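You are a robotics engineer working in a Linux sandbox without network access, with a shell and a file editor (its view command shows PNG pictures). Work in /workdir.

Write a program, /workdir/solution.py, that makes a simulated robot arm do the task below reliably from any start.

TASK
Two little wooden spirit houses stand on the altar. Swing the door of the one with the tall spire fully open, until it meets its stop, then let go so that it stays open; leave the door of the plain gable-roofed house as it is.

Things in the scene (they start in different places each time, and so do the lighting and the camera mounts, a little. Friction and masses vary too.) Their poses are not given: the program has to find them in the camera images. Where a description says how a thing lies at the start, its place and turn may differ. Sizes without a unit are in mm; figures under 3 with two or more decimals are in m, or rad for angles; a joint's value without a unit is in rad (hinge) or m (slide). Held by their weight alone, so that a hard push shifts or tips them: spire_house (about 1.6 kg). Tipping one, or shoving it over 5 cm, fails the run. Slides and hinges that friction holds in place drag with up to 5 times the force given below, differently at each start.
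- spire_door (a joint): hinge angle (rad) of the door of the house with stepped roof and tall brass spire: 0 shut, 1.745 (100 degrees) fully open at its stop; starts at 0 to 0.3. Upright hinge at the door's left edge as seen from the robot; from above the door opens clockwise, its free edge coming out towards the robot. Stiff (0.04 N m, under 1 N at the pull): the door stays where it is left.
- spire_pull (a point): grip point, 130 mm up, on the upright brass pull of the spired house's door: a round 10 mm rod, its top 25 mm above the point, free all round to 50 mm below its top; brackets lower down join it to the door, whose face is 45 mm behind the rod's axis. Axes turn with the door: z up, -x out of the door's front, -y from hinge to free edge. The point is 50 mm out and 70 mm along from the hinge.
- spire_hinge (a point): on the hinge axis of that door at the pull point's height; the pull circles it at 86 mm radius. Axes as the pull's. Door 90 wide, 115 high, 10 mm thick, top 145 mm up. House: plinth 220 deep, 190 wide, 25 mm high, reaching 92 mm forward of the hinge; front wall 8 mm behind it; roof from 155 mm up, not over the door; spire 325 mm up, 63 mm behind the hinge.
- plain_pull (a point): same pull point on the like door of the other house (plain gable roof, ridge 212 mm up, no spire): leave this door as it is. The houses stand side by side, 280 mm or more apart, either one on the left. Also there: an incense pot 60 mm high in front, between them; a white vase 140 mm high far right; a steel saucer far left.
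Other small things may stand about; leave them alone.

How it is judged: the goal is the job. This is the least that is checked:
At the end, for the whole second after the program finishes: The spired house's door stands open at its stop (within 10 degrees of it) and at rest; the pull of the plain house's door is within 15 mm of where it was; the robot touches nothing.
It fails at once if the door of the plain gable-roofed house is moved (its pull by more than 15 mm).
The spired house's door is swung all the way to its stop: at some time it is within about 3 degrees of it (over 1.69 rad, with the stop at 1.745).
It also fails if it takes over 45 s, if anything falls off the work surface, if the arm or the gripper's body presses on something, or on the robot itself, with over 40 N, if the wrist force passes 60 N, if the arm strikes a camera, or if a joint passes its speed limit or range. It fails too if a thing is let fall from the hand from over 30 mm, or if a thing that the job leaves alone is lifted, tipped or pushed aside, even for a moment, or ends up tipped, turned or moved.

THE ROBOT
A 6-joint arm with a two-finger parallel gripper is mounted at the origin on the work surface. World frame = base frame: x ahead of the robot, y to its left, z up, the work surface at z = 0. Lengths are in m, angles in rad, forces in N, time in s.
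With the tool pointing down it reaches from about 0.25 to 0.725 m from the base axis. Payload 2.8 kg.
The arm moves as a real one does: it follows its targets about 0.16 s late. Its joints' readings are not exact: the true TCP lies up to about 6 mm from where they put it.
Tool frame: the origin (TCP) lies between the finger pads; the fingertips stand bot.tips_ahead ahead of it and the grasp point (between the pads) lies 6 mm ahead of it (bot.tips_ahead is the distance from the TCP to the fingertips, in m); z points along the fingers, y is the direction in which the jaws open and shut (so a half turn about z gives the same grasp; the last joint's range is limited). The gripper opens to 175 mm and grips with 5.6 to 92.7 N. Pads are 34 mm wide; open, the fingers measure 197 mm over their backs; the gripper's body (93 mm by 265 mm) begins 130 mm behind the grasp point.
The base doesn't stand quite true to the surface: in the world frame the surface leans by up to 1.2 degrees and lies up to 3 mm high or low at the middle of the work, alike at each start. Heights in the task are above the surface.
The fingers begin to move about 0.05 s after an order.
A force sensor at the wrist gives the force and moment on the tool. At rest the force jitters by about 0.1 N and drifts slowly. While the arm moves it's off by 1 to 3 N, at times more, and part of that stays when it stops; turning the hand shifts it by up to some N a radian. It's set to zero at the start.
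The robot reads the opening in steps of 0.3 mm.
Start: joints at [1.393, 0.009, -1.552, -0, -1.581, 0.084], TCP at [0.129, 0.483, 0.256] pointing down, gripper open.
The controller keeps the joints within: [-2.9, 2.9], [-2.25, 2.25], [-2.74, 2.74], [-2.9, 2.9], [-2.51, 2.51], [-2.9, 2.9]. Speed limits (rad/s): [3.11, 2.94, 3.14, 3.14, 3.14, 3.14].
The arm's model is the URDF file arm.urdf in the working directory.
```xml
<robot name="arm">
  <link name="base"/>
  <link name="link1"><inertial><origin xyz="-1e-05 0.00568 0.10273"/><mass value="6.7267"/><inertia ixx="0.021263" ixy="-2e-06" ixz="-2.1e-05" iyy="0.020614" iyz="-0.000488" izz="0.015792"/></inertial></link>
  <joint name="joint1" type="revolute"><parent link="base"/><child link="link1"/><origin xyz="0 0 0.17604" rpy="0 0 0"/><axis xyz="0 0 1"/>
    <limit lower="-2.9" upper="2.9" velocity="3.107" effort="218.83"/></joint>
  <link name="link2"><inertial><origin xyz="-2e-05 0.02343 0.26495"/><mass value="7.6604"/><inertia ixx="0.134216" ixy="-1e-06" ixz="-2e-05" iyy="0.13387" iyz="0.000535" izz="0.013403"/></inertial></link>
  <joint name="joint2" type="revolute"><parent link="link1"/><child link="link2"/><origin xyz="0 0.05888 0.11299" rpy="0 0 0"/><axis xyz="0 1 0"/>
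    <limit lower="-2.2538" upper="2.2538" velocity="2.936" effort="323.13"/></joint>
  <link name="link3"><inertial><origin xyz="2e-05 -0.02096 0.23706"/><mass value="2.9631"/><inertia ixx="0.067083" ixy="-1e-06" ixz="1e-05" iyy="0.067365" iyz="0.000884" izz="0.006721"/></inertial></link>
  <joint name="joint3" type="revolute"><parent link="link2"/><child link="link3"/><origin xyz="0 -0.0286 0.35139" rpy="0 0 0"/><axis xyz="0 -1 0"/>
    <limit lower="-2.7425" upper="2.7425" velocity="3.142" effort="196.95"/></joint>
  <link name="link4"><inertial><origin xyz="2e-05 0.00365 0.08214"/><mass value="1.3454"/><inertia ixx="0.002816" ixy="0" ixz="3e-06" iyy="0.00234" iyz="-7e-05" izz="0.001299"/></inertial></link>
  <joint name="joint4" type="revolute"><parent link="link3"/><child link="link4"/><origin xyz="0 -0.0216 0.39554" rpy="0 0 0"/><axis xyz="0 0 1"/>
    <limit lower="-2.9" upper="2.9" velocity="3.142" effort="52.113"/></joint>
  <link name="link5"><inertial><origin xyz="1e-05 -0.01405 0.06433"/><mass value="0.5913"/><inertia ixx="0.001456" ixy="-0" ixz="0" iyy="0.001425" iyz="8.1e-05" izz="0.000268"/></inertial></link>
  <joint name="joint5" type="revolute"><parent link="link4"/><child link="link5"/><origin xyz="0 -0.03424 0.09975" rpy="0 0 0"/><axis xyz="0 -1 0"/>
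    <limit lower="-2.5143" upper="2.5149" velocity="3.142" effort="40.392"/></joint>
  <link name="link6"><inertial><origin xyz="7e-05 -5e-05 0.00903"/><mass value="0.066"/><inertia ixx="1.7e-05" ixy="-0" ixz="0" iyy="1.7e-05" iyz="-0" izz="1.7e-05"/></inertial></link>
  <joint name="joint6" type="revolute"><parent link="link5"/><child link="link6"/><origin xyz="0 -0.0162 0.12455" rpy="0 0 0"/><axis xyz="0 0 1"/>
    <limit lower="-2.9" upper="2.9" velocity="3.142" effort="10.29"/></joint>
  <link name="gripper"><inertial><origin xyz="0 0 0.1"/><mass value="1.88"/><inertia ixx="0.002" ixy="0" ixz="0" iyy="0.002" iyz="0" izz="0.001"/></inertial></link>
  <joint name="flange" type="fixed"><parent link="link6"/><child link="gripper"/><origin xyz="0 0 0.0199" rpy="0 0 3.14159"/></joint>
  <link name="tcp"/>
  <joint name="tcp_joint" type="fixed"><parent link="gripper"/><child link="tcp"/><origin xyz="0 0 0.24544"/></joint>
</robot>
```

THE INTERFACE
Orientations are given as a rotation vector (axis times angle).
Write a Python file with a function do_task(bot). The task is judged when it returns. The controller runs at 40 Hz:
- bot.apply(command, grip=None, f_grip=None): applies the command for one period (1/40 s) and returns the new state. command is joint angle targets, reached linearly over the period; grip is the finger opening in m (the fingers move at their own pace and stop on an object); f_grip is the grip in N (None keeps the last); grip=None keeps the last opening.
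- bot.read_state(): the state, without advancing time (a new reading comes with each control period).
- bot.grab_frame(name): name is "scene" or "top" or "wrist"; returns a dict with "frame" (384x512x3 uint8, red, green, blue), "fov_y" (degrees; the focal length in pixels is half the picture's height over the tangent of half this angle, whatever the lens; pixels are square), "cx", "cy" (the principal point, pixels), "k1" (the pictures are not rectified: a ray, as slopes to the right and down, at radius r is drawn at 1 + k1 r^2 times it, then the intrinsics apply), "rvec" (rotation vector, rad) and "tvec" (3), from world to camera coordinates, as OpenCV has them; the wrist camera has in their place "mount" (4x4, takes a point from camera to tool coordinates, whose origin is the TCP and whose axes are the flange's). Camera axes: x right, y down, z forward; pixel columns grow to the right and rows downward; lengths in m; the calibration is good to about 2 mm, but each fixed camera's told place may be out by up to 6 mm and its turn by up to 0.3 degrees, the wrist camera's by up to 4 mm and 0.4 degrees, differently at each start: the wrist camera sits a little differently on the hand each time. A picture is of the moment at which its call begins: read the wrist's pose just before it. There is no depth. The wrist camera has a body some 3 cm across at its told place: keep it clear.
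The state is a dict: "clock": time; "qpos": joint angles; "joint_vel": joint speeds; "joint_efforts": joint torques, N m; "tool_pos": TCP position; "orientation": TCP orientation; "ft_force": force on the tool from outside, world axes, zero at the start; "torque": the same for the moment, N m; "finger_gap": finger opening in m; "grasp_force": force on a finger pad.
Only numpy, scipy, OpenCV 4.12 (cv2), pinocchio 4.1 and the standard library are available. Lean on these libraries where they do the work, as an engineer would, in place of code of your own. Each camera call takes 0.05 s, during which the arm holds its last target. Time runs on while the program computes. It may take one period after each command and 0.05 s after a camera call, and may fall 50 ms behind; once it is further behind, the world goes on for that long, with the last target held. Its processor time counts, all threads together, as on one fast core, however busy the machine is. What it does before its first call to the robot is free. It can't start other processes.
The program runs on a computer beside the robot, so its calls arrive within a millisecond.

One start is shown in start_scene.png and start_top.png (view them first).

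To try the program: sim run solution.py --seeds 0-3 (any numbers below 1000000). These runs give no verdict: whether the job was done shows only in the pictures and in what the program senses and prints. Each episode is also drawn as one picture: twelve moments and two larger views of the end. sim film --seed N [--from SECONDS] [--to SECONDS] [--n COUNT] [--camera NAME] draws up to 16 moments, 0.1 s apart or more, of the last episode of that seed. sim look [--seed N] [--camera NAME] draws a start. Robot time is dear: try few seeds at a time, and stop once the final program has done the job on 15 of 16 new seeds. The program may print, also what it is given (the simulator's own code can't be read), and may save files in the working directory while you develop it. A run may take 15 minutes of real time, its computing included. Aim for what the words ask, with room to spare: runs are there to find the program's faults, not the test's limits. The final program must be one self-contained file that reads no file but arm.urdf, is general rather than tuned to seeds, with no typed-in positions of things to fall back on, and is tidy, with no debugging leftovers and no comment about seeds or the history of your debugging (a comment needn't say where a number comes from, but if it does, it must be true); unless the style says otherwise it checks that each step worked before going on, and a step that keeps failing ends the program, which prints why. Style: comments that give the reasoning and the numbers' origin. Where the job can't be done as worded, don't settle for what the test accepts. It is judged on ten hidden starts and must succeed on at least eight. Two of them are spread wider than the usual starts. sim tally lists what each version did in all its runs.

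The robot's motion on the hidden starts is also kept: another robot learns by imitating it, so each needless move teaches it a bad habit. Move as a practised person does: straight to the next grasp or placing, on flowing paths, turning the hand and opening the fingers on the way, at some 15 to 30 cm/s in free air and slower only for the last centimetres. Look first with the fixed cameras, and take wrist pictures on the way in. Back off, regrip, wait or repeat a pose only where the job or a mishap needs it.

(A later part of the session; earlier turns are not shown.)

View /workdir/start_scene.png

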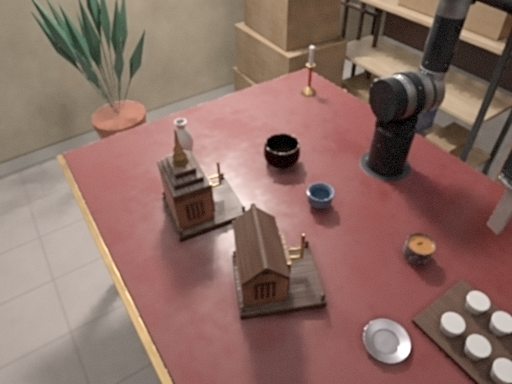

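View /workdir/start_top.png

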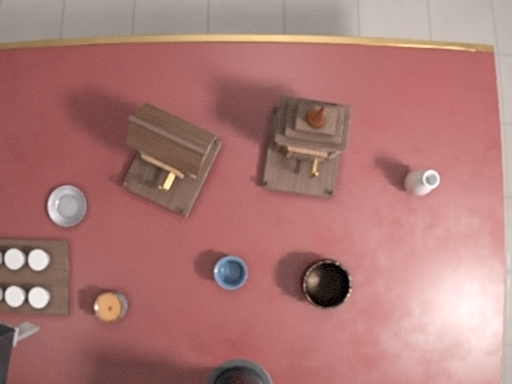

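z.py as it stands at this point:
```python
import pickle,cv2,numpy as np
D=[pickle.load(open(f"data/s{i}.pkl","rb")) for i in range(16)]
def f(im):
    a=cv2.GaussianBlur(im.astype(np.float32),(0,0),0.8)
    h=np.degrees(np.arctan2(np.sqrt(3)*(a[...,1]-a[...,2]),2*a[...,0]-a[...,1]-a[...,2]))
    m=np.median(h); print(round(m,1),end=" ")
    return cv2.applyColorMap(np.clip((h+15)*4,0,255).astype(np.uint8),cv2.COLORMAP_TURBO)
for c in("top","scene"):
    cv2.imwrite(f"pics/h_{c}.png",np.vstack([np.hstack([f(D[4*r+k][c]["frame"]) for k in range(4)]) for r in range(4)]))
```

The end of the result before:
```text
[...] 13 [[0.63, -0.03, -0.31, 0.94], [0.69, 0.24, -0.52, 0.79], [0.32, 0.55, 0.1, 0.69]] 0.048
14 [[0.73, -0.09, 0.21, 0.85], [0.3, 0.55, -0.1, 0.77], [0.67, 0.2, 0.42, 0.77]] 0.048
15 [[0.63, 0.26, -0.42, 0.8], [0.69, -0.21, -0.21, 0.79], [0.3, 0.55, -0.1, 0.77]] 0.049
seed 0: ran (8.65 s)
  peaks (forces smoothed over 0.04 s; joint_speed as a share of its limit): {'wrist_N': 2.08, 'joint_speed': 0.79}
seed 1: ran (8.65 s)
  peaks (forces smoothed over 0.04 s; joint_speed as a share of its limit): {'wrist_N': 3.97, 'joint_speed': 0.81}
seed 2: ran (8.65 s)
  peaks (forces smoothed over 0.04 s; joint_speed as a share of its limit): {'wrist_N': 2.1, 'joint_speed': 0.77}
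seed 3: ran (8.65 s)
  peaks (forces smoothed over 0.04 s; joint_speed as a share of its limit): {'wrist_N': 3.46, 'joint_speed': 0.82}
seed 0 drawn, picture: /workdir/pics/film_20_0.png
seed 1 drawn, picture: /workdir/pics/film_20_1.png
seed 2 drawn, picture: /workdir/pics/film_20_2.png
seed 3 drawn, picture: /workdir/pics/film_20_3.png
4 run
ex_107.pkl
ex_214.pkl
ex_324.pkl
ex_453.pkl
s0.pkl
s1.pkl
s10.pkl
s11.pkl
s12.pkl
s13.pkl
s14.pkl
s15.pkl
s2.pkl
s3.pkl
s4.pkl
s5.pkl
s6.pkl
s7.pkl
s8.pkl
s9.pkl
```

```bash
cd /workdir; cat > z.py <<'E'
import pickle,cv2,numpy as np,glob
D=[pickle.load(open(f,"rb")) for f in sorted(glob.glob("data/ex_*"))]
cv2.imwrite("pics/z.png",np.vstack([np.hstack([D[r]["wrist"][k][1]["frame"][...,::-1] for k in (0,3,4,5)]) for r in range(4)]))
np.set_printoptions(precision=3,suppress=True,linewidth=200)
for w,s in D[0]["log"][::3]+D[0]["log"][58:70]: print(round(s["clock"],3),w,s["tool_pos"],s["joint_vel"],s["ft_force"],s["finger_gap"])
E
python3 z.py
```

View /workdir/pics/z.png

View /workdir/pics/film_20_0.png

```text
0.125 [0.129 0.483 0.255 1.309] [0.129 0.483 0.255] [ 0.001  0.001  0.001  0.001  0.    -0.001] [0.018 0.214 0.009] 0.175056
0.2 [0.13  0.482 0.255 1.309] [0.129 0.483 0.255] [ 0.    -0.002  0.002  0.001 -0.002  0.001] [-0.076 -0.041 -0.174] 0.169344
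0.275 [0.13  0.481 0.255 1.307] [0.129 0.483 0.255] [ 0.    -0.002 -0.008  0.002  0.001  0.001] [0.157 0.176 0.08 ] 0.153552
0.35 [0.132 0.477 0.255 1.303] [0.129 0.482 0.254] [-0.007 -0.038 -0.047  0.    -0.001  0.001] [-0.38   0.808  0.208] 0.135072
0.425 [0.135 0.471 0.256 1.296] [0.13  0.48  0.254] [-0.052 -0.097 -0.098  0.001 -0.002 -0.015] [-0.508  1.037  0.345] 0.116256
0.5 [0.14  0.461 0.256 1.286] [0.132 0.476 0.255] [-0.101 -0.172 -0.162  0.     0.    -0.025] [-0.681  2.032  0.519] 0.09744
0.575 [0.147 0.449 0.257 1.272] [0.136 0.469 0.255] [-0.162 -0.259 -0.237  0.001 -0.001 -0.04 ] [0.187 2.353 1.202] 0.078288
0.65 [0.155 0.433 0.258 1.254] [0.141 0.46  0.256] [-0.231 -0.35  -0.316  0.002  0.    -0.061] [-0.526  1.31  -1.487] 0.059472
0.725 [0.165 0.413 0.259 1.233] [0.148 0.448 0.257] [-0.304 -0.437 -0.388 -0.001 -0.05  -0.095] [-1.049  1.193 -2.663] 0.044688
0.8 [0.177 0.39  0.261 1.207] [0.156 0.431 0.258] [-0.395 -0.525 -0.453  0.001 -0.074 -0.139] [-1.286  0.321  0.118] 0.040992
0.875 [0.19  0.363 0.262 1.178] [0.167 0.412 0.259] [-0.509 -0.605 -0.5    0.    -0.105 -0.203] [-1.348  1.005 -0.13 ] 0.040319999999999995
0.95 [0.205 0.333 0.264 1.146] [0.179 0.388 0.261] [-0.639 -0.664 -0.526  0.    -0.135 -0.286] [-0.625  1.156 -0.223] 0.039984
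1.025 [0.222 0.301 0.266 1.11 ] [0.192 0.362 0.263] [-0.79  -0.697 -0.523 -0.    -0.172 -0.392] [-2.139  0.51  -0.064] 0.039984
1.1 [0.24  0.266 0.268 1.072] [0.208 0.332 0.265] [-0.961 -0.696 -0.489  0.    -0.199 -0.52 ] [-3.58   0.979 -0.337] 0.039984
1.175 [0.259 0.229 0.27  1.032] [0.225 0.3   0.267] [-1.153 -0.649 -0.427 -0.001 -0.209 -0.669] [-3.967 -0.355 -3.152] 0.039984
1.25 [0.278 0.19  0.273 0.989] [0.243 0.266 0.269] [-1.347 -0.552 -0.332  0.001 -0.202 -0.831] [-1.359  0.685  0.169] 0.039984
1.325 [0.299 0.15  0.275 0.946] [0.262 0.229 0.272] [-1.528 -0.397 -0.21  -0.001 -0.173 -0.982] [-0.454  0.445  1.188] 0.039984
1.4 [0.319 0.11  0.277 0.902] [0.282 0.191 0.274] [-1.673 -0.199 -0.068  0.001 -0.115 -1.099] [ 0.292  1.104 -1.14 ] 0.039984
1.475 [0.34  0.07  0.28  0.858] [0.303 0.152 0.276] [-1.759  0.018  0.041 -0.001 -0.048 -1.162] [ 0.044  2.05  -0.202] 0.039984
1.55 [0.36  0.03  0.282 0.815] [0.322 0.111 0.278] [-1.762  0.229  0.231 -0.001 -0.001 -1.157] [-1.927  1.     0.058] 0.039984
1.625 [ 0.379 -0.008  0.285  0.773] [0.341 0.071 0.281] [-1.691  0.461  0.404  0.001  0.003 -1.088] [-3.094  1.396 -1.925] 0.039984
1.75 [ 0.398 -0.045  0.287  0.732] [0.371 0.009 0.285] [-1.151  0.557  0.431  0.001  0.082 -0.675] [-0.766 -3.383 -0.67 ] 0.039984
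1.825 [ 0.416 -0.08   0.289  0.694] [ 0.384 -0.019  0.286] [-0.982  0.58   0.502 -0.001  0.069 -0.632] [-2.336  1.728  1.899] 0.039984
1.9 [ 0.433 -0.113  0.291  0.658] [ 0.398 -0.048  0.288] [-1.017  0.749  0.688  0.001  0.085 -0.579] [-2.778  1.415  2.293] 0.039984
1.975 [ 0.448 -0.143  0.293  0.626] [ 0.415 -0.079  0.291] [-0.965  0.86   0.792 -0.001  0.068 -0.488] [-2.723  0.369  1.067] 0.039984
2.05 [ 0.461 -0.169  0.294  0.597] [ 0.431 -0.111  0.293] [-0.841  0.877  0.829 -0.001  0.032 -0.389] [-2.821 -0.942  0.741] 0.039984
2.175 [ 0.473 -0.192  0.296  0.571] [ 0.454 -0.158  0.295] [-0.561  0.728  0.712 -0.001  0.002 -0.204] [ 1.815 -1.8    0.392] 0.039984
2.25 [ 0.483 -0.212  0.297  0.55 ] [ 0.464 -0.177  0.295] [-0.376  0.527  0.545  0.     0.    -0.147] [-0.992 -0.608 -1.885] 0.039984
2.325 [ 0.492 -0.228  0.298  0.532] [ 0.473 -0.195  0.296] [-0.354  0.545  0.624 -0.001 -0.022 -0.118] [-2.407 -0.406  0.731] 0.039984
2.4 [ 0.498 -0.241  0.299  0.518] [ 0.483 -0.212  0.298] [-0.325  0.553  0.625 -0.001 -0.06  -0.09 ] [-2.444 -2.362  2.274] 0.039984
2.475 [ 0.503 -0.25   0.299  0.508] [ 0.491 -0.227  0.299] [-0.268  0.488  0.545  0.    -0.061 -0.062] [-2.754 -1.735 -0.369] 0.039984
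2.55 [ 0.506 -0.256  0.3    0.502] [ 0.497 -0.24   0.299] [-0.201  0.388  0.437 -0.002 -0.058 -0.043] [-2.955 -1.202 -0.909] 0.039984
2.625 [ 0.508 -0.26   0.3    0.498] [ 0.501 -0.249  0.3  ] [-0.14   0.28   0.324  0.002 -0.047 -0.027] [-2.799 -1.043  1.143] 0.039984
2.7 [ 0.509 -0.262  0.3    0.496] [ 0.504 -0.255  0.3  ] [-0.084  0.188  0.226 -0.    -0.048 -0.017] [-3.123 -2.288  0.715] 0.039984
2.775 [ 0.509 -0.262  0.3    0.495] [ 0.506 -0.259  0.3  ] [-0.04   0.112  0.137 -0.002 -0.031 -0.01 ] [-3.66  -1.302  0.806] 0.039984
3.275 [ 0.509 -0.262  0.3    0.495] [ 0.509 -0.262  0.3  ] [-0.004  0.007  0.002 -0.001  0.    -0.   ] [-3.412 -0.565 -0.104] 0.039984
3.35 [ 0.51  -0.262  0.299  0.495] [ 0.509 -0.262  0.3  ] [-0.     0.006  0.005 -0.001 -0.002 -0.001] [-3.934 -0.942  0.199] 0.039984
3.425 [ 0.513 -0.262  0.295  0.495] [ 0.509 -0.262  0.3  ] [-0.     0.025  0.002  0.001 -0.001 -0.001] [-3.318 -0.215  0.619] 0.039984
3.5 [ 0.518 -0.262  0.289  0.495] [ 0.509 -0.262  0.298] [-0.001  0.066  0.005 -0.001  0.041  0.027] [-4.742 -0.054  0.334] 0.039984
3.575 [ 0.524 -0.262  0.281  0.495] [ 0.512 -0.263  0.294] [ 0.017  0.126  0.008 -0.001  0.138  0.041] [-4.605 -0.972  0.136] 0.039984
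3.65 [ 0.531 -0.262  0.272  0.495] [ 0.517 -0.264  0.288] [ 0.054  0.181  0.014 -0.001  0.167  0.052] [-4.024 -0.835 -0.77 ] 0.039984
3.725 [ 0.538 -0.262  0.264  0.495] [ 0.524 -0.263  0.28 ] [0.068 0.214 0.024 0.    0.187 0.055] [-2.736 -0.096 -0.832] 0.039984
3.8 [ 0.543 -0.262  0.257  0.495] [ 0.531 -0.263  0.271] [0.069 0.223 0.032 0.001 0.181 0.055] [-2.319 -0.9   -0.042] 0.039984
3.875 [ 0.547 -0.262  0.252  0.495] [ 0.537 -0.263  0.263] [ 0.059  0.197  0.035 -0.001  0.155  0.045] [-3.684 -0.311 -1.673] 0.039984
3.95 [ 0.549 -0.262  0.25   0.495] [ 0.542 -0.262  0.256] [0.039 0.146 0.031 0.    0.112 0.034] [-4.364 -1.043 -2.878] 0.039984
4.025 [ 0.549 -0.262  0.25   0.495] [ 0.546 -0.262  0.252] [ 0.023  0.082  0.022 -0.001  0.064  0.022] [-4.02  -0.368 -1.163] 0.039984
4.525 [ 0.549 -0.262  0.25   0.495] [ 0.549 -0.262  0.25 ] [ 0.    -0.    -0.001 -0.     0.002 -0.001] [-3.532 -0.582 -0.103] 0.039984
4.6 [ 0.549 -0.262  0.247  0.495] [ 0.549 -0.262  0.25 ] [ 0.002 -0.    -0.001  0.     0.015 -0.   ] [-3.593 -0.765  0.034] 0.039984
4.675 [ 0.549 -0.262  0.242  0.495] [ 0.55  -0.263  0.25 ] [-0.    -0.002 -0.022 -0.     0.061  0.   ] [-3.469 -1.242  0.949] 0.039984
4.75 [ 0.549 -0.262  0.233  0.495] [ 0.55  -0.263  0.248] [ 0.002  0.    -0.126  0.001  0.121  0.   ] [-2.895 -0.588  1.944] 0.039984
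4.825 [ 0.549 -0.262  0.224  0.495] [ 0.55  -0.263  0.241] [-0.001 -0.001 -0.21  -0.     0.188  0.001] [-3.334 -0.259  0.422] 0.039984
4.9 [ 0.549 -0.262  0.213  0.495] [ 0.55  -0.262  0.232] [-0.001  0.    -0.254  0.002  0.235 -0.   ] [-3.718 -0.486  0.373] 0.039984
4.975 [ 0.549 -0.262  0.204  0.495] [ 0.549 -0.262  0.223] [ 0.002  0.003 -0.264 -0.001  0.259 -0.   ] [-4.089 -1.501  1.148] 0.039984
5.05 [ 0.549 -0.262  0.196  0.495] [ 0.549 -0.262  0.213] [ 0.002  0.015 -0.241  0.     0.247  0.   ] [-4.83  -0.973 -0.373] 0.039984
5.125 [ 0.549 -0.262  0.192  0.495] [ 0.549 -0.262  0.204] [ 0.001  0.022 -0.194  0.     0.203  0.001] [-3.014 -1.274 -0.143] 0.039984
5.2 [ 0.549 -0.262  0.19   0.495] [ 0.549 -0.262  0.197] [ 0.001  0.017 -0.129  0.     0.14  -0.001] [-3.797 -0.551 -0.65 ] 0.039984
5.7 [ 0.549 -0.262  0.19   0.495] [ 0.549 -0.262  0.19 ] [-0.001 -0.    -0.002  0.    -0.    -0.   ] [-3.706 -0.828  0.071] 0.039984
5.775 [ 0.549 -0.261  0.19   0.488] [ 0.549 -0.262  0.19 ] [ 0.001  0.    -0.002 -0.001 -0.002  0.016] [-3.828 -0.631  0.241] 0.034608
5.85 [ 0.549 -0.259  0.19   0.458] [ 0.549 -0.262  0.19 ] [ 0.005  0.001 -0.01  -0.     0.     0.128] [-3.751 -1.056  0.265] 0.018816
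5.925 [ 0.549 -0.254  0.19   0.398] [ 0.549 -0.261  0.189] [ 0.036  0.    -0.032  0.001  0.005  0.383] [-4.365 -0.724 -0.3  ] 0.01176
6.0 [ 0.55  -0.247  0.19   0.305] [ 0.549 -0.258  0.188] [ 0.079 -0.028 -0.068  0.     0.013  0.76 ] [-4.859 -2.749  0.36 ] 0.010416
6.075 [ 0.551 -0.237  0.19   0.18 ] [ 0.549 -0.253  0.187] [ 0.132 -0.075 -0.104  0.001  0.02   1.202] [-3.522 -2.91   1.25 ] 0.010079999999999999
6.15 [ 0.552 -0.225  0.19   0.03 ] [ 0.549 -0.246  0.187] [ 0.188 -0.114 -0.134  0.001  0.023  1.654] [-3.773 -0.778 -0.314] 0.010079999999999999
6.225 [ 0.553 -0.211  0.19  -0.138] [ 0.55  -0.236  0.187] [ 0.239 -0.136 -0.162 -0.     0.026  2.05 ] [-5.671  0.958  0.859] 0.010079999999999999
6.3 [ 0.554 -0.197  0.19  -0.313] [ 0.551 -0.224  0.187] [ 0.276 -0.149 -0.175  0.002  0.03   2.348] [-4.704 -0.707 -1.138] 0.010079999999999999
6.375 [ 0.555 -0.184  0.19  -0.485] [ 0.552 -0.211  0.187] [ 0.301 -0.147 -0.174  0.     0.028  2.514] [-7.789  1.727 -0.547] 0.010079999999999999
6.45 [ 0.556 -0.171  0.19  -0.642] [ 0.554 -0.197  0.188] [ 0.307 -0.137 -0.159  0.002  0.026  2.529] [-5.418  1.01  -1.488] 0.010079999999999999
6.525 [ 0.557 -0.16   0.19  -0.776] [ 0.555 -0.184  0.188] [ 0.295 -0.12  -0.14  -0.     0.022  2.393] [-6.405  1.61   0.142] 0.010079999999999999
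6.6 [ 0.558 -0.152  0.19  -0.881] [ 0.556 -0.172  0.188] [ 0.264 -0.097 -0.114 -0.     0.016  2.119] [-7.697  3.414 -1.229] 0.010079999999999999
6.675 [ 0.558 -0.146  0.19  -0.951] [ 0.557 -0.161  0.188] [ 0.214 -0.074 -0.085  0.001  0.012  1.732] [-8.419  2.594  0.157] 0.010079999999999999
6.75 [ 0.558 -0.143  0.19  -0.99 ] [ 0.557 -0.153  0.188] [ 0.159 -0.051 -0.059  0.001  0.009  1.281] [-6.64   4.275  0.587] 0.010079999999999999
6.825 [ 0.558 -0.142  0.19  -1.004] [ 0.558 -0.147  0.188] [ 0.102 -0.03  -0.037  0.     0.005  0.824] [-7.829  4.947 -1.427] 0.010079999999999999
1.575 [0.366 0.017 0.283 0.801] [0.329 0.098 0.279] [-1.746  0.309  0.294  0.    -0.001 -1.141] [-2.3    1.645 -2.464] 0.039984
1.6 [0.373 0.005 0.284 0.787] [0.335 0.085 0.28 ] [-1.722  0.388  0.352 -0.003 -0.    -1.117] [-3.366  3.124 -2.753] 0.039984
1.625 [ 0.379 -0.008  0.285  0.773] [0.341 0.071 0.281] [-1.691  0.461  0.404  0.001  0.003 -1.088] [-3.094  1.396 -1.925] 0.039984
1.65 [ 0.386 -0.021  0.285  0.759] [0.347 0.058 0.282] [-1.652  0.53   0.454  0.     0.041 -1.053] [-4.108  2.301 -0.831] 0.039984
1.725 [ 0.392 -0.033  0.286  0.746] [0.366 0.02  0.284] [-1.345  0.608  0.487 -0.003  0.101 -0.756] [-1.575 -5.666  0.932] 0.039984
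1.75 [ 0.398 -0.045  0.287  0.732] [0.371 0.009 0.285] [-1.151  0.557  0.431  0.001  0.082 -0.675] [-0.766 -3.383 -0.67 ] 0.039984
1.775 [ 0.404 -0.057  0.288  0.719] [ 0.375 -0.001  0.285] [-1.032  0.533  0.418  0.004  0.065 -0.651] [-3.054 -1.616 -0.474] 0.039984
1.8 [ 0.41  -0.069  0.288  0.706] [ 0.379 -0.01   0.285] [-0.984  0.539  0.445  0.002  0.064 -0.639] [-4.152  0.911  1.511] 0.039984
1.825 [ 0.416 -0.08   0.289  0.694] [ 0.384 -0.019  0.286] [-0.982  0.58   0.502 -0.001  0.069 -0.632] [-2.336  1.728  1.899] 0.039984
1.85 [ 0.422 -0.091  0.29   0.682] [ 0.388 -0.028  0.286] [-0.996  0.634  0.568 -0.001  0.077 -0.62 ] [-2.513  1.526  3.768] 0.039984
1.875 [ 0.427 -0.102  0.29   0.67 ] [ 0.393 -0.038  0.287] [-1.012  0.694  0.635 -0.     0.082 -0.602] [-3.341  2.194  2.804] 0.039984
1.9 [ 0.433 -0.113  0.291  0.658] [ 0.398 -0.048  0.288] [-1.017  0.749  0.688  0.001  0.085 -0.579] [-2.778  1.415  2.293] 0.039984
```

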